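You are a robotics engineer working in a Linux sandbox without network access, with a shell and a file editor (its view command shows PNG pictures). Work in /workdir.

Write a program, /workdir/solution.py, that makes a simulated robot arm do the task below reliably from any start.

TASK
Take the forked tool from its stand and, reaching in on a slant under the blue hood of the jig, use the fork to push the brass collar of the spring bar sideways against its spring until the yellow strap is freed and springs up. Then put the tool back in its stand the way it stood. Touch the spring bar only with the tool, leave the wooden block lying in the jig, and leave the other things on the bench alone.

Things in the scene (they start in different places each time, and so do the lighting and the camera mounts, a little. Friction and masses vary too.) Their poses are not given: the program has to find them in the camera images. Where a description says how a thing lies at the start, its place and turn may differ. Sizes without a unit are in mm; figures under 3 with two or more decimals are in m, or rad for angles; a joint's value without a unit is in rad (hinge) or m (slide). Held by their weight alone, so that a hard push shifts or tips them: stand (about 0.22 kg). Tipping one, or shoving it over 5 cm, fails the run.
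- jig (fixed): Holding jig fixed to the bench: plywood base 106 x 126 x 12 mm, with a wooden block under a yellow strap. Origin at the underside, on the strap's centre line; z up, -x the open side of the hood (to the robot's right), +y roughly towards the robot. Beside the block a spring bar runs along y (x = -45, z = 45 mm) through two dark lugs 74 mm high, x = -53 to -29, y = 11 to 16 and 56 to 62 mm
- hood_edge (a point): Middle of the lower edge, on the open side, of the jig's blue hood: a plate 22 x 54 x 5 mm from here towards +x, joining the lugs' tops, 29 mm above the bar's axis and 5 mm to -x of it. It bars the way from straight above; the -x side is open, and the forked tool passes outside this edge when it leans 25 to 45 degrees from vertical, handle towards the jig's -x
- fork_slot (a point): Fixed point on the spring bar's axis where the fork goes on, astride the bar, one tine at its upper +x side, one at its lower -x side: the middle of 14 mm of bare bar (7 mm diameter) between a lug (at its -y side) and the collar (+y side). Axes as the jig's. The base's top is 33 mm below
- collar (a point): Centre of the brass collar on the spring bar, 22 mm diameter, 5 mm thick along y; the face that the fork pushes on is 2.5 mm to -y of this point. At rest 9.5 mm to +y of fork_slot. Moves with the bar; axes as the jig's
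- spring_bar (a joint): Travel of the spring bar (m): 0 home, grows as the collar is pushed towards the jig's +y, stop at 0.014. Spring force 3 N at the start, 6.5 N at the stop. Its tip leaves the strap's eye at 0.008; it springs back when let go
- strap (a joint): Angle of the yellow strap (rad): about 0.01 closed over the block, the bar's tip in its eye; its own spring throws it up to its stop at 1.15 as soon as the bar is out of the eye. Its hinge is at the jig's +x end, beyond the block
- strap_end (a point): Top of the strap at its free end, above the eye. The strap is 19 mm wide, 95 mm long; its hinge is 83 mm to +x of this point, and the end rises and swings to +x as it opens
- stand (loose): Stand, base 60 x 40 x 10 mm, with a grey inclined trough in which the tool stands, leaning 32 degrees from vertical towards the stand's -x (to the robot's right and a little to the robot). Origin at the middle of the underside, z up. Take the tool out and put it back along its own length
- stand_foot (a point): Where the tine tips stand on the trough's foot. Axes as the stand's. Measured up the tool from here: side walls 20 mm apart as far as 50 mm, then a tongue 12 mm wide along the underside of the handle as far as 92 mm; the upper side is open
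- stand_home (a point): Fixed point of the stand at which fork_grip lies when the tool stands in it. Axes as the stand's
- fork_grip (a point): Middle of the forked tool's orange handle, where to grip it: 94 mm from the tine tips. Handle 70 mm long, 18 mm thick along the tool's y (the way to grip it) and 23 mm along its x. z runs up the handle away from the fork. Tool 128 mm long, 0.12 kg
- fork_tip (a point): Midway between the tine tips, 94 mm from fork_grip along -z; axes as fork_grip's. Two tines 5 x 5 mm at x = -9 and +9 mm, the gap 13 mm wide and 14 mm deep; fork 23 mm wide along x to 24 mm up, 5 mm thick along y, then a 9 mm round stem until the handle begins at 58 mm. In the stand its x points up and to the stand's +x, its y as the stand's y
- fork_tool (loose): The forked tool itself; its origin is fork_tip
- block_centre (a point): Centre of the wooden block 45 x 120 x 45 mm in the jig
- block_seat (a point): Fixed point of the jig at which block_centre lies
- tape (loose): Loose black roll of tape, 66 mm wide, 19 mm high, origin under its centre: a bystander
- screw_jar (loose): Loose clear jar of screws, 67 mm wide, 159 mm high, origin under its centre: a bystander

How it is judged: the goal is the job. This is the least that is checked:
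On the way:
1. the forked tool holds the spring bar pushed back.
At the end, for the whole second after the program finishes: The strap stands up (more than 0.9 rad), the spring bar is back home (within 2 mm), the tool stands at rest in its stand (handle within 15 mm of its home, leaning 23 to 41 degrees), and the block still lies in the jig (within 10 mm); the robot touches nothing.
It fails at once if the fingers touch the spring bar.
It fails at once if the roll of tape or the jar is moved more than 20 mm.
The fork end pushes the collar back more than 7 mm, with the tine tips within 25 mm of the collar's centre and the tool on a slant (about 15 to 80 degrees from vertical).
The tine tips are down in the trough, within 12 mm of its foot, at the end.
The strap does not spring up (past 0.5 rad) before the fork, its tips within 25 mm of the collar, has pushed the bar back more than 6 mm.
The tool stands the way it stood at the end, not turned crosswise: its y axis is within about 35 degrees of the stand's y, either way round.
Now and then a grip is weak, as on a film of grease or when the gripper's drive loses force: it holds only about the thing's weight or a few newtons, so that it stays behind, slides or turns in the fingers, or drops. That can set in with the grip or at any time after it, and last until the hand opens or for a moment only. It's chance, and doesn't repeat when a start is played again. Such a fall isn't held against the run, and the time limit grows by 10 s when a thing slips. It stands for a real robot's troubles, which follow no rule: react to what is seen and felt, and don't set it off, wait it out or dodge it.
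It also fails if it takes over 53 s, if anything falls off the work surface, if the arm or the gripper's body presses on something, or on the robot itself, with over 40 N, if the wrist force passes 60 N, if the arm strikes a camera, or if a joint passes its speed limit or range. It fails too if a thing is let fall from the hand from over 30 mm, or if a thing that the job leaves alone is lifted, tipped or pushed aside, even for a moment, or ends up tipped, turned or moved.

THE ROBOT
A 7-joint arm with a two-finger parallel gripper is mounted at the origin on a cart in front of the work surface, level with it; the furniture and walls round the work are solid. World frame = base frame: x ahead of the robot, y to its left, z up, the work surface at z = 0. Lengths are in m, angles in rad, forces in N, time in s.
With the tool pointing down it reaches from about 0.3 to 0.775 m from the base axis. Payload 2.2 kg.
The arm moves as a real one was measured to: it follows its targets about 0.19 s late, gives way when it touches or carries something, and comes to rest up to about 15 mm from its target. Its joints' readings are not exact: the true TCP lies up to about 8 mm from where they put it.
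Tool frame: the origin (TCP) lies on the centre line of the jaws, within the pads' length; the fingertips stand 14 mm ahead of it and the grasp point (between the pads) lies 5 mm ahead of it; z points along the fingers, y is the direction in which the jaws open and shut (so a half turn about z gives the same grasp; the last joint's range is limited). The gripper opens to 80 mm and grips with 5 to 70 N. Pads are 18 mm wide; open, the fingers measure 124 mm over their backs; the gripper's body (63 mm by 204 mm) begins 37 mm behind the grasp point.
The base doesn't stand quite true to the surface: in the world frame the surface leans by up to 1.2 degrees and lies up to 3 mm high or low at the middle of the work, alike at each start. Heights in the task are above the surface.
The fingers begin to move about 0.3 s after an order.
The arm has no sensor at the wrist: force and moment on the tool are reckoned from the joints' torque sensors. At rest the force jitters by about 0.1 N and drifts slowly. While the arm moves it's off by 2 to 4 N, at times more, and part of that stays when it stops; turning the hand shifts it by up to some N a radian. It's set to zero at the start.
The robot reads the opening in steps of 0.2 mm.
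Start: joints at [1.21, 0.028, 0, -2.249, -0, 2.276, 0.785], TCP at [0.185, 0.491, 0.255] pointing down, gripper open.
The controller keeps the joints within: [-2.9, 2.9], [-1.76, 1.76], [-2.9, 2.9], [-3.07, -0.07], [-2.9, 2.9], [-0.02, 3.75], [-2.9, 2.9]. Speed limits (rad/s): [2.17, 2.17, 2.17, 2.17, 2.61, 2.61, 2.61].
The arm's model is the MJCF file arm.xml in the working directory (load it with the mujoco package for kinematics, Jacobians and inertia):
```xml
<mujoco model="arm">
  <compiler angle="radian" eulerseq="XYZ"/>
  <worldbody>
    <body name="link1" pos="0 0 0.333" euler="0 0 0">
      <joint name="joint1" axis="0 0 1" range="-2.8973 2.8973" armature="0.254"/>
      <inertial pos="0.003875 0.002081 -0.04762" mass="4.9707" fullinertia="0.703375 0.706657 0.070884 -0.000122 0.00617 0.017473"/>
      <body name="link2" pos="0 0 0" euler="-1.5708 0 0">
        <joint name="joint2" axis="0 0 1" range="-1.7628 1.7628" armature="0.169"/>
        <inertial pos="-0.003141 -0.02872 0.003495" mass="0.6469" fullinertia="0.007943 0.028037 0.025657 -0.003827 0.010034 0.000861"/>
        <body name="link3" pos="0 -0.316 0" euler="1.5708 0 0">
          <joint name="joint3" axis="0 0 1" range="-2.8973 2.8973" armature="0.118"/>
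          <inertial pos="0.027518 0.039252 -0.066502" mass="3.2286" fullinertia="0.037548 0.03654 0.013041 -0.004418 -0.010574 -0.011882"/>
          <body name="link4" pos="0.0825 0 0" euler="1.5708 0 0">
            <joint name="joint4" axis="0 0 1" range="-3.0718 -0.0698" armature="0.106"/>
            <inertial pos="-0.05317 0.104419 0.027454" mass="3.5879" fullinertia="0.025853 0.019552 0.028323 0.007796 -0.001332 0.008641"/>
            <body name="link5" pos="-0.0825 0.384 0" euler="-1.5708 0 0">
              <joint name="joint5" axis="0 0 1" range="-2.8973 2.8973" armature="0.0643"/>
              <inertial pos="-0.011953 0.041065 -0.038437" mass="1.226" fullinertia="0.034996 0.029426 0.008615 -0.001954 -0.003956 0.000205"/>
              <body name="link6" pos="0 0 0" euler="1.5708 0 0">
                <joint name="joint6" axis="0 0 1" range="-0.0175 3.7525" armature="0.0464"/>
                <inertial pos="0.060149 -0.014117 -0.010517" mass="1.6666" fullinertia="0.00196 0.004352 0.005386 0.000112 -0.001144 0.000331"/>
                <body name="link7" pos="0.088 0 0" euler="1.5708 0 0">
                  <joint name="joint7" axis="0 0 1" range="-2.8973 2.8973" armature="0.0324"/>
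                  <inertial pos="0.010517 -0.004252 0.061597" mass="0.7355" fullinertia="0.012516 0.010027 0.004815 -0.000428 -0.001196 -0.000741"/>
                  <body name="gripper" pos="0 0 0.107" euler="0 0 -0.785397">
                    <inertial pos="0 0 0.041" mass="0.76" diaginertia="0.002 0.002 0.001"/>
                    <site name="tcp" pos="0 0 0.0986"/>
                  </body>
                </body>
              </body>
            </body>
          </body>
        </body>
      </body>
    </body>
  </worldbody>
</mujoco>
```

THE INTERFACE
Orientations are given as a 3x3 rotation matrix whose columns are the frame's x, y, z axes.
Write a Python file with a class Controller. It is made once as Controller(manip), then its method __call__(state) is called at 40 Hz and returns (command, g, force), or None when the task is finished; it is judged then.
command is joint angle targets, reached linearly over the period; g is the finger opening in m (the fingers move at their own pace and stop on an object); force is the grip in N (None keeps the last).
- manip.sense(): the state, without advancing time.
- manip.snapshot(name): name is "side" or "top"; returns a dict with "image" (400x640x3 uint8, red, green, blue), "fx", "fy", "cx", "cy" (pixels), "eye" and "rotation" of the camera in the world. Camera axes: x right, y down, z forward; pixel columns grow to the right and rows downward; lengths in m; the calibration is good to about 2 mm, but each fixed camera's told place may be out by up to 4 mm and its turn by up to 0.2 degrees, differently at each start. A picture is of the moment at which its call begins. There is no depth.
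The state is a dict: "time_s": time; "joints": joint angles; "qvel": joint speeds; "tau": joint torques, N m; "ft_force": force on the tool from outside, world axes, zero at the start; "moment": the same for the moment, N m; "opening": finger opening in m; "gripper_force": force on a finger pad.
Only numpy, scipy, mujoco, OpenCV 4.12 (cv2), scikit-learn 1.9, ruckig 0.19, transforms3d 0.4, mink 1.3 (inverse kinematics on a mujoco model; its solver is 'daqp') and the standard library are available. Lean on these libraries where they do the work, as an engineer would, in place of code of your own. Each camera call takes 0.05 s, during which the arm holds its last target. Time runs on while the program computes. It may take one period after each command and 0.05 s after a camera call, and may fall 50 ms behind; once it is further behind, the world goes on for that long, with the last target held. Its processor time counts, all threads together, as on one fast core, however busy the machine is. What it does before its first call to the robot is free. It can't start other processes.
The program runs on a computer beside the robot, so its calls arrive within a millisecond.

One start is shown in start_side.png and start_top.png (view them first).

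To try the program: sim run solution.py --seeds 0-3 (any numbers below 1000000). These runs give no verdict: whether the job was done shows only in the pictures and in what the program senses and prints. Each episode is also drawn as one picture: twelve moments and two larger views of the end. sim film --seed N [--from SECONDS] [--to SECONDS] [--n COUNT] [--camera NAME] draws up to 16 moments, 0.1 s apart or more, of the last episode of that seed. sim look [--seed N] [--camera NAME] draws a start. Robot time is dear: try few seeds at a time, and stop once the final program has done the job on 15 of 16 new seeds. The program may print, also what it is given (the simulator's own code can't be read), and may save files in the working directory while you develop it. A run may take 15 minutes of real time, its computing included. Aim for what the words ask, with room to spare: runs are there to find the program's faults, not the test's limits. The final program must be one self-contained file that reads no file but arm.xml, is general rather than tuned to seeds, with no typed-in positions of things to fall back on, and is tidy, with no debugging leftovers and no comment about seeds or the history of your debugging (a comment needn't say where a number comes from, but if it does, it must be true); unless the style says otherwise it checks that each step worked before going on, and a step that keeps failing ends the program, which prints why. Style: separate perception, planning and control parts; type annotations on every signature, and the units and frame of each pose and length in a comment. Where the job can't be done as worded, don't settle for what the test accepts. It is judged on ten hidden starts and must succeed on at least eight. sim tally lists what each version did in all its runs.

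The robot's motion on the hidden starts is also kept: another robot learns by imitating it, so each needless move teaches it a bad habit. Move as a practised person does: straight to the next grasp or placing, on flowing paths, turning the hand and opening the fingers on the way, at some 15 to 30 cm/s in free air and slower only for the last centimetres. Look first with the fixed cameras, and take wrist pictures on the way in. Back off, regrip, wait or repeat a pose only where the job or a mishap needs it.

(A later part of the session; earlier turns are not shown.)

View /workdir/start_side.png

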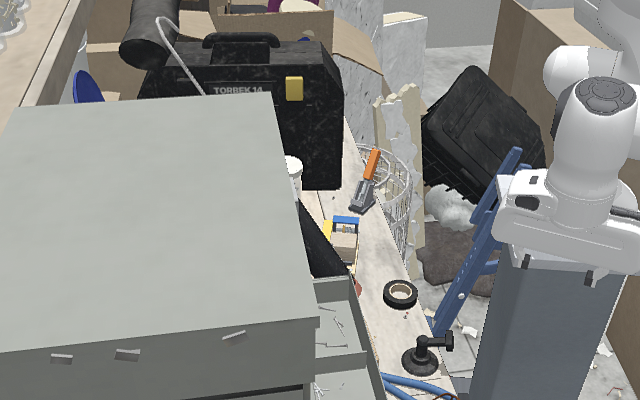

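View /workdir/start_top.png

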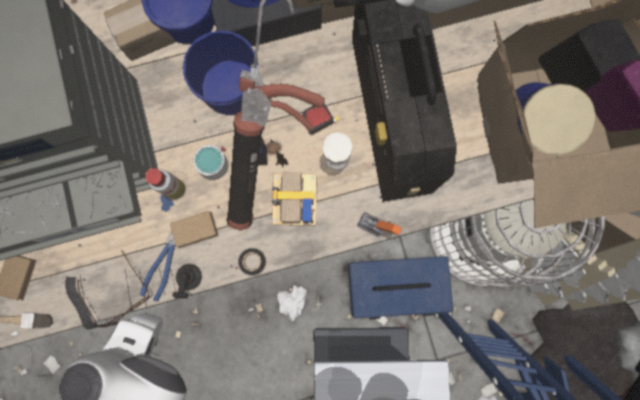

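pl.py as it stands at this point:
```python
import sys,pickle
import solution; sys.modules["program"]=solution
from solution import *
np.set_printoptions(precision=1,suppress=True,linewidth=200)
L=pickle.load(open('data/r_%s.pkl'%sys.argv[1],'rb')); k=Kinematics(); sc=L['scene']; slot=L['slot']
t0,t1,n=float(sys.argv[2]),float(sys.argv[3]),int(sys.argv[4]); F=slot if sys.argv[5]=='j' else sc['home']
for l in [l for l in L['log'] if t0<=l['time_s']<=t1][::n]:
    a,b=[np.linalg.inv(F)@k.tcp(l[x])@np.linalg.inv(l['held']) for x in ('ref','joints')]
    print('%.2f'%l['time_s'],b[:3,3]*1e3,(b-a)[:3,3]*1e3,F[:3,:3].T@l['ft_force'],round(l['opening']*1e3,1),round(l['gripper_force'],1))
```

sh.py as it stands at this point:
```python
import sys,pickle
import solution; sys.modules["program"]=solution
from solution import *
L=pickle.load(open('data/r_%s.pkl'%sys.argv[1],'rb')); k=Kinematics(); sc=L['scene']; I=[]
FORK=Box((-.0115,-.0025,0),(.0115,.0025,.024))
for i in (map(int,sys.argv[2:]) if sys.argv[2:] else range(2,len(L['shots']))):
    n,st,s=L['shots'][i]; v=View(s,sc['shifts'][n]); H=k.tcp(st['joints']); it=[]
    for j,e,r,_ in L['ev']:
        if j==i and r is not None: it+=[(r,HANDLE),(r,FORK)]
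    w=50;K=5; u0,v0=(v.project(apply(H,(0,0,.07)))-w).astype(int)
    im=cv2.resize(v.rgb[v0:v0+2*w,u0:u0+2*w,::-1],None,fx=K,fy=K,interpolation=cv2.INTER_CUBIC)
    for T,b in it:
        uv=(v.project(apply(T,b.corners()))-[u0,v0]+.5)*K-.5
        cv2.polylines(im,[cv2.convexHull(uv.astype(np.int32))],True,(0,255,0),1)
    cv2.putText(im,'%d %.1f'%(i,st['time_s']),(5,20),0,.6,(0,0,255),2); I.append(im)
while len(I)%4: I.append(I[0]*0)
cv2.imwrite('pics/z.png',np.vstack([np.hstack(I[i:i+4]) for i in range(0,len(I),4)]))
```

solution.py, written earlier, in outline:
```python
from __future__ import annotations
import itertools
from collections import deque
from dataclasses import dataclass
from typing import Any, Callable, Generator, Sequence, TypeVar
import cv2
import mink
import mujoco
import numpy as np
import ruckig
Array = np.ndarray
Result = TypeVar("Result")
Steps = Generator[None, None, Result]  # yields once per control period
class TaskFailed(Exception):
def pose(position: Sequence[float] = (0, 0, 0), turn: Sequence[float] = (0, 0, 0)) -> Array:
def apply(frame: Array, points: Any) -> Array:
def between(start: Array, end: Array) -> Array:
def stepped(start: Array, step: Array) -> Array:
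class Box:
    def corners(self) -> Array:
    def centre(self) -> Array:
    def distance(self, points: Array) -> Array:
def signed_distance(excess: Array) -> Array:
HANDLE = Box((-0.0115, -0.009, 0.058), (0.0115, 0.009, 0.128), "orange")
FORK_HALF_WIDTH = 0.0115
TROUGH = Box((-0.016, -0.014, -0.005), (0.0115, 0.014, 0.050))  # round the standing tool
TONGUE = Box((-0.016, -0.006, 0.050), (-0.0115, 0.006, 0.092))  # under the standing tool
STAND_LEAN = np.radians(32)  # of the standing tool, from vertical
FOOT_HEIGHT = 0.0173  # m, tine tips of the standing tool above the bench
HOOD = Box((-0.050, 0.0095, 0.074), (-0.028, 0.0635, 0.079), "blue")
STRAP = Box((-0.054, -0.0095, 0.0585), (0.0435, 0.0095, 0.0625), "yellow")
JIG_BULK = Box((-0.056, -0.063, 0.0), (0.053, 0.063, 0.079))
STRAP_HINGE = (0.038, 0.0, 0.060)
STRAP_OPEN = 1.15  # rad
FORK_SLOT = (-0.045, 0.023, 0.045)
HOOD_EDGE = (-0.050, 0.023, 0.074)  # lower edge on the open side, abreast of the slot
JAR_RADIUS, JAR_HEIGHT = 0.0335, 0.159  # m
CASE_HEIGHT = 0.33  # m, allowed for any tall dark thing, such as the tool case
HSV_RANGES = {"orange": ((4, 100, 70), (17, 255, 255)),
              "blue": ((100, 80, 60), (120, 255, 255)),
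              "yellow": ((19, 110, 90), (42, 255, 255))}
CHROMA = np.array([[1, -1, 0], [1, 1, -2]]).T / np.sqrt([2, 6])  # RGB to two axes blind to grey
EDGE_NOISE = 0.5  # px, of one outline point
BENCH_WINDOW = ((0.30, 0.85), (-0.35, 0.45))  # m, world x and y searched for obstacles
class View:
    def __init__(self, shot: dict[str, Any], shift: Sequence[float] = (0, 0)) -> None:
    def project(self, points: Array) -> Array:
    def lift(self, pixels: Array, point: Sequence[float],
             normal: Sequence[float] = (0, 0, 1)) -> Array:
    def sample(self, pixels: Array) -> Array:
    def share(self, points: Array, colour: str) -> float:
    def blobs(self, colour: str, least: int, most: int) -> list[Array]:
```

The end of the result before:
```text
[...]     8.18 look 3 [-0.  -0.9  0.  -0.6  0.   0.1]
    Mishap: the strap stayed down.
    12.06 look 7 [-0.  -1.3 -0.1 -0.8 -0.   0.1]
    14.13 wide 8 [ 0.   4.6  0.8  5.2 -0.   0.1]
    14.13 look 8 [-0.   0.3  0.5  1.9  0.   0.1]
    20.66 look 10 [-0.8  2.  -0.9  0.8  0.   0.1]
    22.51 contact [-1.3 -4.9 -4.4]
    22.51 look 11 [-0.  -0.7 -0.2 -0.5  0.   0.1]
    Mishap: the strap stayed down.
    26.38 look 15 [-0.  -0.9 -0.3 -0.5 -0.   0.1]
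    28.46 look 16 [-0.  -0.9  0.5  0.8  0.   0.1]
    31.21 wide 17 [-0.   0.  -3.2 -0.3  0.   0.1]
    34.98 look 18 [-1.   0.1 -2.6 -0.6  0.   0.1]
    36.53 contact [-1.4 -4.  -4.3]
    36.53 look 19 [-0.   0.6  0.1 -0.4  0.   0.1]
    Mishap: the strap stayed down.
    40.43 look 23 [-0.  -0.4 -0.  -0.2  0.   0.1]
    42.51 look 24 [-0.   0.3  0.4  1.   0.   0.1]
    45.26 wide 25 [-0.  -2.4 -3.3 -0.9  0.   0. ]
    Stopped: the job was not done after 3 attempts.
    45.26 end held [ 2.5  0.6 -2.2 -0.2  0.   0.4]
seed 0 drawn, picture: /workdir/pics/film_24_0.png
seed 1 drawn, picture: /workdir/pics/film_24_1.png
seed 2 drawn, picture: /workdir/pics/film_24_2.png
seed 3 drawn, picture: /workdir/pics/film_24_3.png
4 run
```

```bash
cd /workdir; python pl.py 477_149 9 12.3 4 j; python pl.py 486_209 15.5 21.2 6 h; python sh.py 477_149 4 5 6 7 8 9 13 15; cp pics/z.png pics/z2.png; python sh.py 486_209 4 5 6 9 10 11 13 15
```

View /workdir/pics/z2.png

View /workdir/pics/z.png

```text
9.01 [-0.4  0.5  5.1] [0.2 0.5 0.1] [-3.7 -1.   0.1] 23.0 68.1
9.11 [-0.5  0.2  1.4] [0.1 0.2 0.4] [-3.4 -0.4 -0. ] 23.0 67.9
9.21 [ 0.9  0.3 -2.5] [1.4 0.3 0.3] [-3.7  0.4  0.2] 23.0 67.9
9.31 [ 1.5  0.2 -5.2] [2.1 0.2 0.2] [-2.9  0.2 -0.5] 23.0 67.9
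9.41 [ 1.   0.2 -6. ] [1.5 0.2 0. ] [-3.9  0.  -0.7] 23.0 67.9
9.51 [ 0.9  0.3 -6.1] [ 1.4  0.3 -0.1] [-3.1  0.1 -0.3] 23.0 67.9
9.61 [ 0.5  0.4 -6.1] [ 1.  -0.6 -0.1] [-3.  -0.1 -0.3] 23.0 67.9
9.71 [-0.5  1.9 -6.4] [ 0.  -1.3 -0.4] [-2.7 -1.1  0.2] 23.0 67.9
9.81 [-1.3  6.1 -7.3] [-0.8  0.4 -1.3] [-2.7 -4.5 -1.4] 22.8 67.9
9.91 [-1.1  7.5 -6.9] [-0.6 -0.7 -0.9] [-3.4 -5.  -1.7] 23.0 68.0
10.01 [-0.6  9.4 -6.4] [-0.1 -1.3 -0.4] [-2.8 -5.9 -1.4] 23.0 68.0
10.11 [-0.6 12.5 -6.3] [-0.1 -0.7 -0.3] [-3.  -6.5 -2.6] 22.8 68.0
10.21 [-0.6 14.7 -6.3] [-0.1 -0.4 -0.3] [-3.5 -6.4 -1.8] 22.8 68.0
10.31 [-0.6 14.9 -6.2] [-0.1 -0.6 -0.2] [-4.2 -6.8 -1.9] 22.8 68.0
10.41 [-0.6 14.9 -6.2] [-0.1 -0.6 -0.2] [-4.1 -6.9 -2. ] 22.8 68.0
10.51 [-0.6 14.9 -6.3] [-0.1 -0.6 -0.3] [-4.1 -6.8 -1.8] 22.8 68.0
10.66 [-0.6 14.9 -6.3] [-0.1 -0.6 -0.3] [-4.  -6.7 -1.8] 22.8 68.0
10.76 [-0.6 15.4 -6.2] [-0.1 -0.6 -0.2] [-3.7 -7.1 -2.1] 22.8 68.0
10.86 [-0.6 17.3 -6.2] [-0.1 -0.4 -0.2] [-2.7 -7.3 -1.5] 22.8 68.0
10.96 [-0.6 19.  -6.2] [-0.1  0.1 -0.2] [-2.9 -6.7 -2.4] 22.8 68.0
11.06 [-0.6 19.1 -6.2] [-0.1  0.1 -0.2] [-3.  -7.2 -2.2] 22.8 68.0
11.16 [-0.6 19.1 -6.2] [-0.1  0.1 -0.2] [-3.1 -7.4 -2.4] 22.8 68.0
11.26 [-0.6 19.1 -6.2] [-0.1  0.1 -0.2] [-3.  -7.4 -2.3] 22.8 68.0
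11.46 [-0.6 19.1 -6.2] [-0.1  0.4 -0.2] [-3.3 -7.4 -2.5] 22.8 68.0
11.56 [-0.3 16.8 -5.7] [0.2 0.1 0.3] [-3.8 -5.1 -2.4] 23.0 68.1
11.66 [ 0.1 12.1 -5. ] [ 0.6 -0.9  1. ] [-3.7 -3.2 -1.9] 23.0 68.1
11.76 [ 0.2  8.1 -4.8] [ 0.7 -0.9  1.2] [-3.7 -2.2 -0.9] 23.0 68.0
11.86 [ 0.3  4.6 -5. ] [ 0.8 -0.4  1. ] [-3.2  0.7 -2. ] 23.0 68.0
11.96 [ 0.3  2.  -5.4] [0.8 0.4 0.6] [-2.4  0.2 -2. ] 23.0 68.0
12.06 [ 0.5 -1.  -5.7] [1.  0.1 0.4] [-3.1  1.2 -1.3] 23.0 68.0
12.21 [ 0.5 -1.2 -5.8] [1.  0.1 0.3] [-3.1  1.3 -1.7] 23.0 68.0
15.50 [3.3 0.3 8.7] [0.2 0.4 0.3] [-3.6  3.6 -1.3] 23.0 67.0
15.65 [3.  0.4 2. ] [0.  0.4 0.2] [-4.2  5.  -1.1] 23.0 67.0
15.80 [3.  0.4 1. ] [ 0.   0.4 -0. ] [-3.6  5.5 -0.7] 23.0 67.0
15.95 [3.1 0.3 1. ] [0.1 0.3 0. ] [-3.8  5.9 -0.7] 23.0 67.0
16.10 [ 3.2 -0.1  1.2] [ 0.2 -0.1  0.2] [-3.5  5.6  0.7] 33.8 0.3
16.25 [ 3.4 -0.3  1.2] [ 0.4 -0.3  0.2] [-3.4  5.8  0.9] 48.6 0.0
16.40 [ 3.4 -0.8  1.8] [ 0.4 -0.8  0.3] [-3.6  5.9  0.2] 63.6 0.0
16.55 [ 3.4 -3.8  8.7] [ 0.8 -3.8  0.9] [-2.1  5.2 -2.1] 67.8 0.0
16.70 [ 2.1 -3.1 23.3] [ 0.3 -3.1  0.2] [-3.   4.9 -1.8] 68.0 0.0
16.85 [ 1.2 -2.  40.6] [ 0.4 -2.  -0.4] [-1.2  5.1 -2.4] 68.0 0.0
17.00 [ 1.2 -1.5 52.5] [ 1.  -1.5  0.1] [-2.8  5.  -1.3] 68.0 0.0
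17.15 [ 0.8 -1.  55.6] [ 0.8 -1.   0.6] [-1.7  5.  -1.6] 68.0 0.0
17.35 [ 0.4 -0.3 55.3] [ 0.4 -0.3  0.2] [-1.8  4.7 -2. ] 68.0 0.0
17.50 [-0.3 -0.8 59.6] [-0.2 -0.1 -0.3] [-2.8  4.4 -2.7] 68.0 0.0
17.65 [-0.2 -2.  67.7] [-0.1  0.3 -0.7] [-3.4  5.1 -1.3] 68.0 0.0
17.80 [ 1.  -1.2 62.9] [ 0.6  1.9 -0.3] [-1.9  5.3  2.9] 68.0 0.0
17.95 [ 2.3 -1.1 44.2] [0.7 1.7 1.4] [-3.   5.1  0.7] 68.0 0.0
18.10 [ 3.5 -1.  21.7] [0.6 1.3 1.1] [-2.4  3.3  0.6] 68.0 0.0
18.25 [ 4.1 -0.8  3.6] [0.1 1.2 0.2] [-1.7  4.1 -0.3] 68.0 0.0
18.40 [ 4.3 -1.  -3.9] [-0.1  0.8  0.2] [-2.4  5.1  0.9] 68.0 0.0
18.55 [ 4.5 -1.5 -4.4] [0.1 0.3 0.4] [-2.8  5.6  0.9] 67.3 0.0
18.70 [ 4.6 -1.5 -4.4] [0.1 0.3 0.4] [-2.7  5.5  0.7] 54.7 0.0
18.85 [ 4.5 -1.6 -4.4] [0.  0.2 0.4] [-3.5  4.9  1.3] 39.9 0.3
19.00 [ 4.4 -1.6 -4.3] [-0.1  0.2  0.5] [-3.9  4.7  1.6] 24.9 0.3
19.15 [ 4.8  4.6 -2.2] [-0.2  0.2  0.4] [-4.2  4.7  1. ] 23.0 67.2
19.30 [ 4.6  4.2 -1.9] [-0.4 -0.1  0.3] [-3.7  4.2 -1.6] 23.0 9.7
19.45 [3.8 1.9 3. ] [-1.1 -2.1 -1.1] [-3.5  4.5 -2.7] 23.0 9.0
19.60 [ 3.9  0.9 18.3] [-0.8 -2.3 -2. ] [-2.   5.1 -3.1] 22.8 9.0
19.75 [ 4.7 -0.1 40.3] [ 0.3 -2.  -2.1] [-5.4  4.6  6.3] 3.2 0.0
19.90 [ 5.7  0.8 43. ] [ 1.2 -1.2  0.6] [-3.3  3.7 -1.9] 0.5 0.0
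20.05 [ 5.1  2.1 42.7] [0.7 0.1 0.4] [-3.1  3.6 -1.3] 6.6 0.0
20.20 [ 5.2  2.1 42.7] [0.7 0.1 0.4] [-2.9  3.9 -1.2] 21.1 0.0
20.35 [ 5.2  2.1 42.7] [0.7 0.1 0.4] [-3.2  3.7 -1.4] 36.1 0.0
20.50 [ 5.2  2.1 42.7] [0.7 0.2 0.4] [-3.1  3.8 -1.5] 51.0 0.0
20.65 [ 3.9  1.7 43.5] [-0.3 -0.2  0.4] [-2.4  3.6 -0.9] 65.4 0.0
20.80 [ 0.9  0.  48.5] [-1.3 -0.9 -0.3] [-2.3  4.1 -1.2] 68.0 0.0
20.95 [-0.2 -0.8 53.5] [-0.4 -0.9 -0.8] [-2.1  5.  -1.9] 68.0 0.0
21.15 [ 0.   0.1 54.7] [ 0.   0.1 -0.3] [-3.1  3.7 -2.1] 68.0 0.0
```

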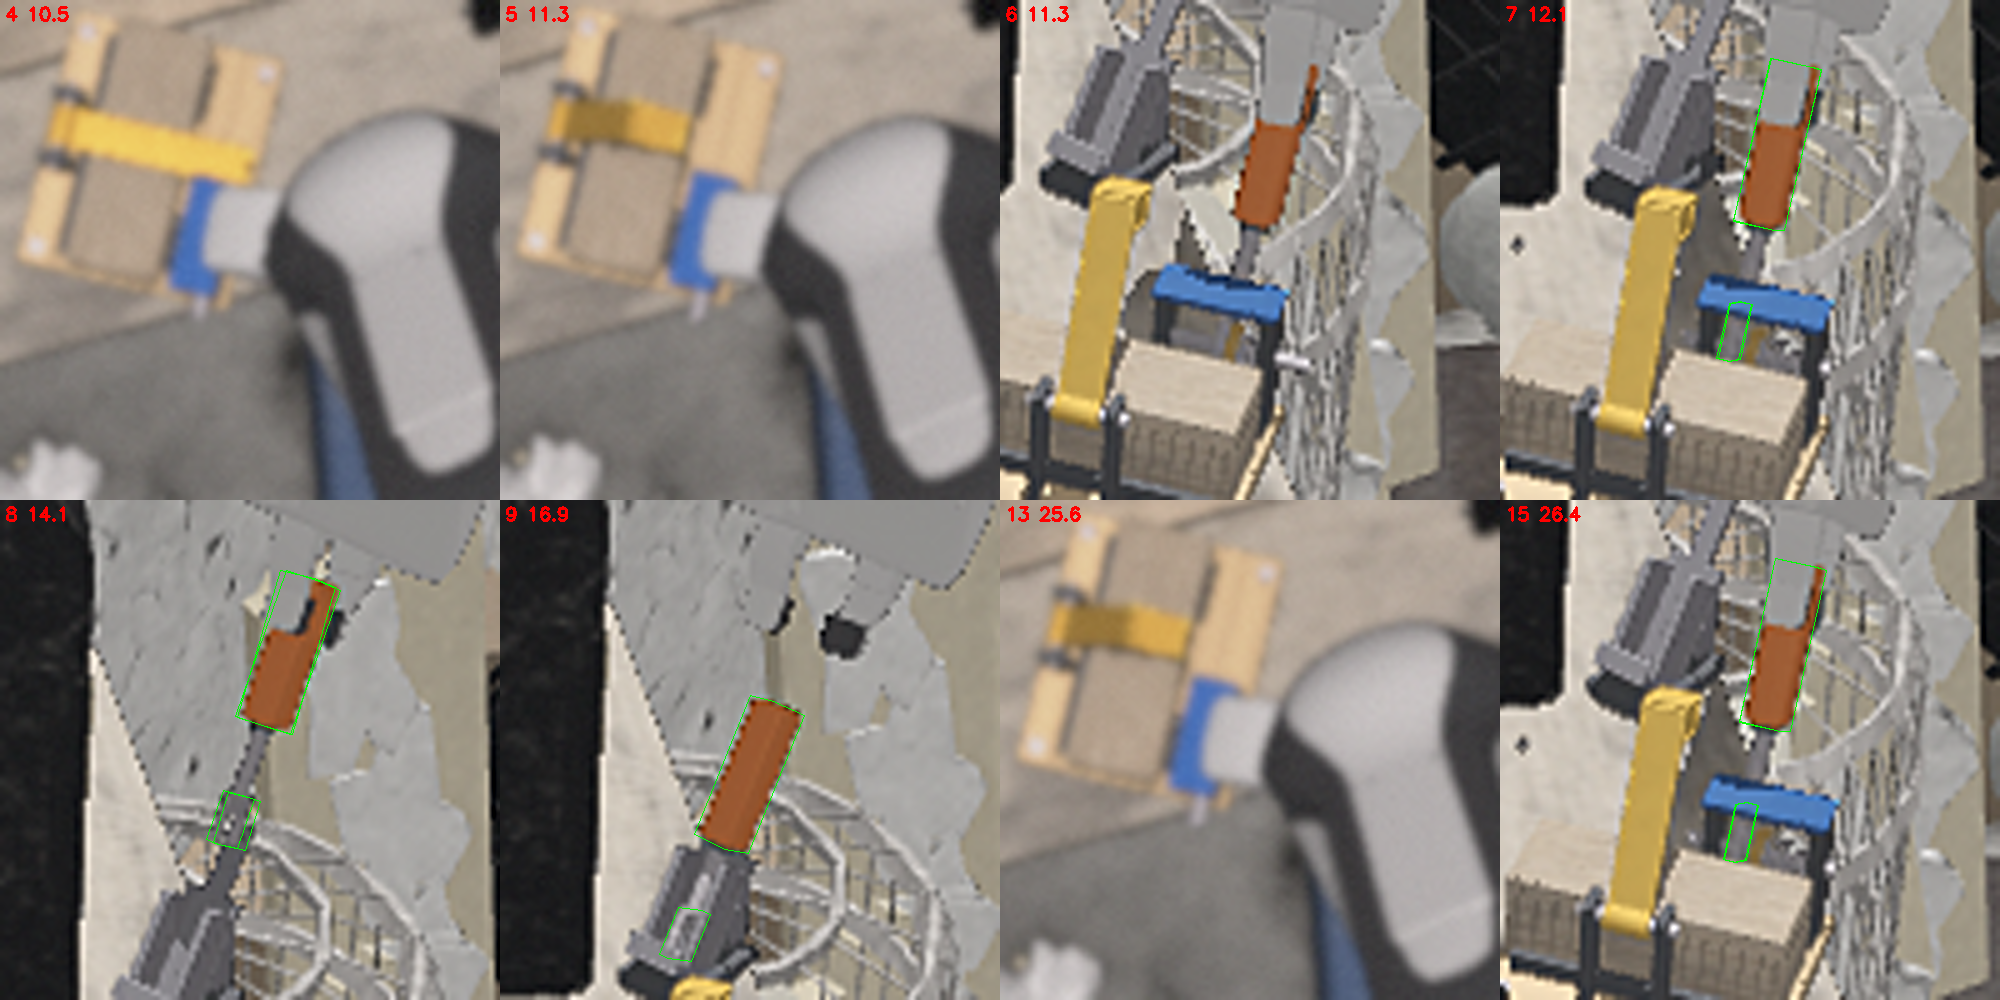

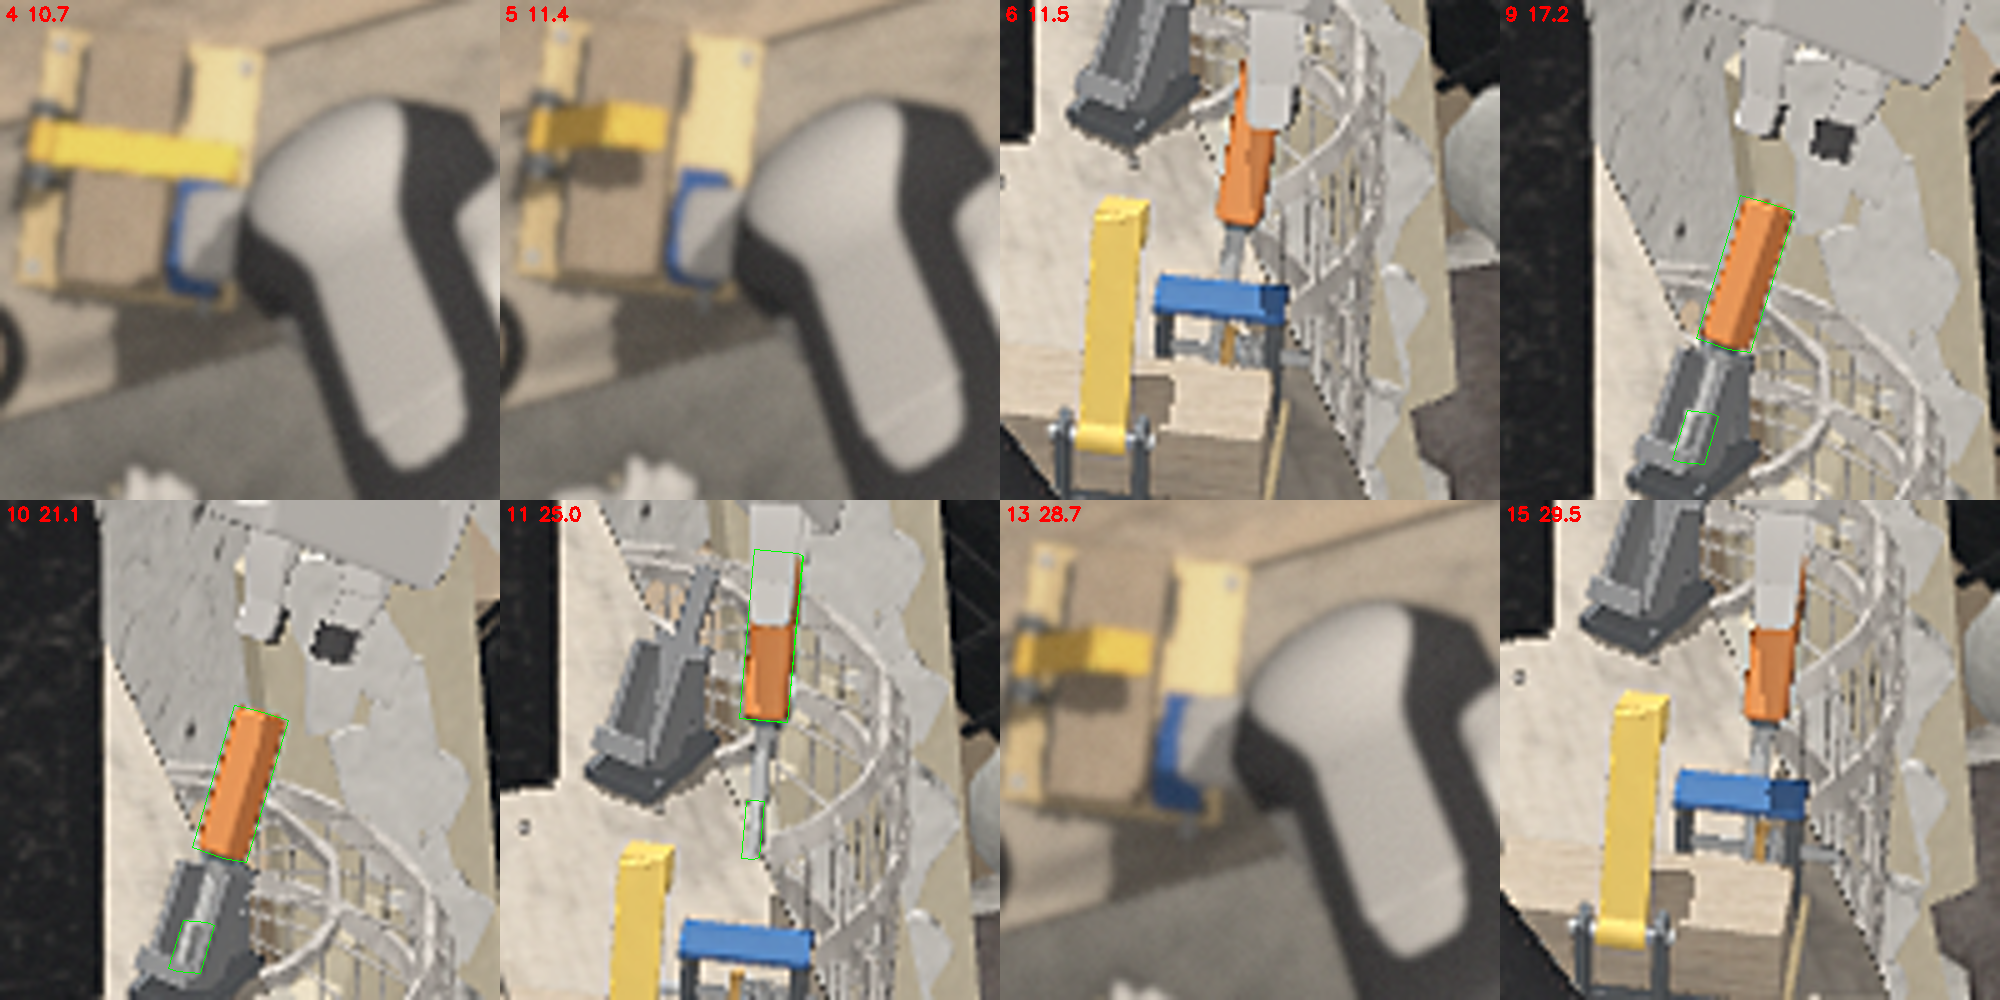

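```bash
cd /workdir; python pl.py 486_209 19.0 19.95 1 h; python - <<'E'
import sys,pickle,solution; sys.modules["program"]=solution
from solution import *
np.set_printoptions(precision=1,suppress=True,linewidth=200)
L=pickle.load(open('data/r_477_149.pkl','rb'))
for l in [l for l in L['log'] if 8.7<l['time_s']<9.7][::2]: print('%.2f'%l['time_s'],(l['ref']-L['log'][330]['ref'])*1e3,(l['joints']-l['ref'])*1e3)
E
sim film --seed 1 --from 19.3 --to 20.0 --n 6 --camera side
```

```text
19.00 [ 4.4 -1.6 -4.3] [-0.1  0.2  0.5] [-3.9  4.7  1.6] 24.9 0.3
19.02 [ 4.3 -1.6 -4.3] [-0.1  0.2  0.5] [-3.   4.9  0.2] 23.1 67.2
19.05 [ 4.3 -1.6 -4.3] [-0.1  0.2  0.4] [-3.5  4.6  0.3] 23.0 67.3
19.07 [ 4.3 -1.6 -4.4] [-0.1  0.2  0.4] [-4.5  4.5  1. ] 23.0 67.2
19.10 [ 4.8  4.6 -2.2] [-0.2  0.2  0.4] [-4.1  4.8  1. ] 23.0 67.2
19.12 [ 4.8  4.6 -2.2] [-0.2  0.2  0.4] [-4.2  4.9  1. ] 23.0 67.2
19.15 [ 4.8  4.6 -2.2] [-0.2  0.2  0.4] [-4.2  4.7  1. ] 23.0 67.2
19.18 [ 4.8  4.6 -2.2] [-0.2  0.2  0.4] [-4.   4.7  1.2] 23.0 67.2
19.20 [ 4.8  4.6 -2.2] [-0.1  0.2  0.4] [-3.9  4.7  1.2] 23.0 67.2
19.23 [ 4.3  4.3 -2.2] [-0.7 -0.   0.5] [-3.5  4.4 -1. ] 22.6 39.4
19.25 [ 4.2  4.3 -2.1] [-0.8 -0.1  0.5] [-0.8  3.9  0.4] 23.0 16.9
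19.27 [ 4.4  4.3 -2. ] [-0.5 -0.   0.4] [-1.7  4.  -1.9] 23.0 11.2
19.30 [ 4.6  4.2 -1.9] [-0.4 -0.1  0.3] [-3.7  4.2 -1.6] 23.0 9.7
19.32 [ 4.5  3.9 -1.6] [-0.4 -0.4  0.2] [-3.8  4.7 -2. ] 23.0 9.3
19.35 [ 4.4  3.6 -1.1] [-0.5 -0.7  0. ] [-2.7  4.4 -2.7] 23.0 9.1
19.38 [ 4.3  3.2 -0.5] [-0.7 -1.1 -0.2] [-3.1  4.3 -3. ] 23.0 9.1
19.40 [4.  2.7 0.4] [-0.9 -1.5 -0.5] [-3.1  4.  -2.8] 23.0 9.1
19.43 [3.9 2.3 1.6] [-1.  -1.8 -0.8] [-2.9  4.9 -3. ] 23.0 9.0
19.45 [3.8 1.9 3. ] [-1.1 -2.1 -1.1] [-3.5  4.5 -2.7] 23.0 9.0
19.48 [3.8 1.7 4.7] [-1.1 -2.2 -1.4] [-3.   4.4 -3.3] 23.0 9.0
19.50 [3.8 1.5 6.8] [-1.  -2.3 -1.7] [-2.7  5.1 -2.8] 23.0 9.0
19.52 [3.8 1.4 9.1] [-1.  -2.3 -1.9] [-4.1  4.5 -4.5] 23.0 9.0
19.55 [ 3.8  1.2 11.9] [-1.  -2.3 -2. ] [-2.1  4.3 -3.7] 23.0 9.0
19.57 [ 3.9  1.  15. ] [-0.9 -2.3 -2. ] [-2.5  4.4 -4.2] 23.0 9.0
19.60 [ 3.9  0.9 18.3] [-0.8 -2.3 -2. ] [-2.   5.1 -3.1] 22.8 9.0
19.62 [ 4.   0.7 21.9] [-0.6 -2.3 -1.9] [-2.7  5.3 -3.5] 22.6 9.0
19.65 [ 4.1  0.5 25.7] [-0.5 -2.3 -1.7] [-2.2  5.4 -1.8] 19.0 0.0
19.68 [ 4.2  0.2 29.7] [-0.4 -2.4 -1.4] [-3.   5.3 -0.7] 14.0 0.0
19.70 [ 4.3 -0.2 33.8] [-0.3 -2.6 -1.1] [-3.4  5.1 -1.7] 9.1 0.0
19.73 [ 4.4 -0.3 37.7] [-0.1 -2.4 -0.9] [-2.4  5.  -2.4] 5.3 0.0
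19.75 [ 4.7 -0.1 40.3] [ 0.3 -2.  -2.1] [-5.4  4.6  6.3] 3.2 0.0
19.77 [ 5.  -0.3 41.5] [ 0.5 -2.3 -0.8] [-2.5  3.8 -3.1] 1.8 0.0
19.80 [ 5.4 -0.1 41.9] [ 0.9 -2.1 -0.4] [-3.2  3.9 -1.7] 1.1 0.0
19.82 [ 5.5 -0.  42.2] [ 1.1 -2.  -0.1] [-3.7  4.1 -1.7] 0.6 0.0
19.85 [ 5.6  0.2 42.6] [ 1.2 -1.8  0.2] [-3.3  3.8 -2.4] 0.5 0.0
19.88 [ 5.7  0.5 42.8] [ 1.2 -1.5  0.5] [-3.9  3.5 -1.9] 0.5 0.0
19.90 [ 5.7  0.8 43. ] [ 1.2 -1.2  0.6] [-3.3  3.7 -1.9] 0.5 0.0
19.93 [ 5.6  1.2 43. ] [ 1.1 -0.8  0.7] [-3.3  4.  -1.8] 0.5 0.0
19.95 [ 5.5  1.5 43. ] [ 1.  -0.5  0.6] [-2.9  3.8 -1.2] 0.5 0.0
8.71 [-5.  10.9  0.   7.4 -3.  -3.5 -2.8] [ 2.1 -3.2 -0.4 -1.3 -0.3  2.6  3. ]
8.76 [-5.2 11.6  0.   7.8 -3.  -3.7 -3.1] [ 1.9 -2.7 -0.4 -1.  -0.2  2.3  2.8]
8.81 [-4.7 12.4  0.   8.1 -2.2 -3.2 -3.6] [ 1.8 -1.9 -0.4 -0.7 -0.6  1.8  2.8]
8.86 [-3.4 14.4  0.   8.6  0.2 -2.  -5.1] [ 1.7 -1.2 -0.4 -0.4 -0.9  0.6  2.8]
8.91 [-1.1 17.9  0.   9.6  4.3  0.2 -7.8] [ 1.3 -0.7 -0.4 -0.2 -1.4 -0.9  2.8]
8.96 [  2.1  22.6   0.1  11.   10.    3.2 -11.5] [ 0.7 -0.6 -0.4 -0.2 -1.8 -1.6  2.5]
9.01 [  5.7  28.    0.1  12.5  16.4   6.5 -15.7] [-0.  -0.8 -0.4 -0.4 -1.6 -1.8  1.9]
9.06 [  9.3  33.6   0.1  14.2  23.    9.9 -19.9] [-0.4 -1.1 -0.4 -0.5 -1.1 -1.7  1.2]
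9.11 [ 13.   39.1   0.1  15.9  29.7  13.2 -24.2] [-0.6 -1.4 -0.4 -0.7 -0.8 -1.3  0.8]
9.16 [ 16.6  44.7   0.1  17.7  36.3  16.4 -28.6] [-0.3 -1.7 -0.4 -0.5 -0.2 -2.4  0.8]
9.21 [ 19.9  49.9   0.1  19.4  42.6  19.4 -32.7] [ 0.5 -2.  -0.4 -0.1  0.2 -3.5  1.1]
9.26 [ 22.7  54.2   0.   20.8  47.7  21.9 -36. ] [ 1.4 -2.3 -0.4  0.2  0.5 -3.6  1.7]
9.31 [ 24.5  57.    0.   21.7  51.1  23.4 -38.2] [ 2.4 -2.4 -0.4  0.2  0.4 -2.6  2.3]
9.36 [ 25.4  58.3   0.   22.1  52.6  24.2 -39.3] [ 2.8 -2.2 -0.4  0.   0.3 -1.3  2.4]
9.41 [ 25.6  58.7   0.   22.3  53.1  24.4 -39.5] [ 2.6 -1.9 -0.4 -0.1  0.  -0.9  2.4]
9.46 [ 25.6  58.7   0.   22.3  53.1  24.4 -39.5] [ 2.5 -1.6 -0.4 -0.1  0.  -0.9  2.5]
9.51 [ 25.6  58.6   0.   22.2  53.1  24.4 -39.6] [ 2.5 -1.5 -0.4  0.  -0.  -1.   2.5]
9.56 [ 25.8  58.1   0.   21.4  53.5  24.6 -39.8] [ 2.3 -1.  -0.4  0.6  0.  -1.   2.3]
9.61 [ 26.4  56.7   0.   19.5  54.4  25.  -40.4] [ 1.7  0.2 -0.4  1.6  0.6 -0.3  1.5]
9.66 [ 27.3  54.4   0.   16.5  56.   25.7 -41.3] [ 0.9  1.9 -0.3  2.9  1.   0.3  0.3]
picture: /workdir/pics/part_1_1.png
```

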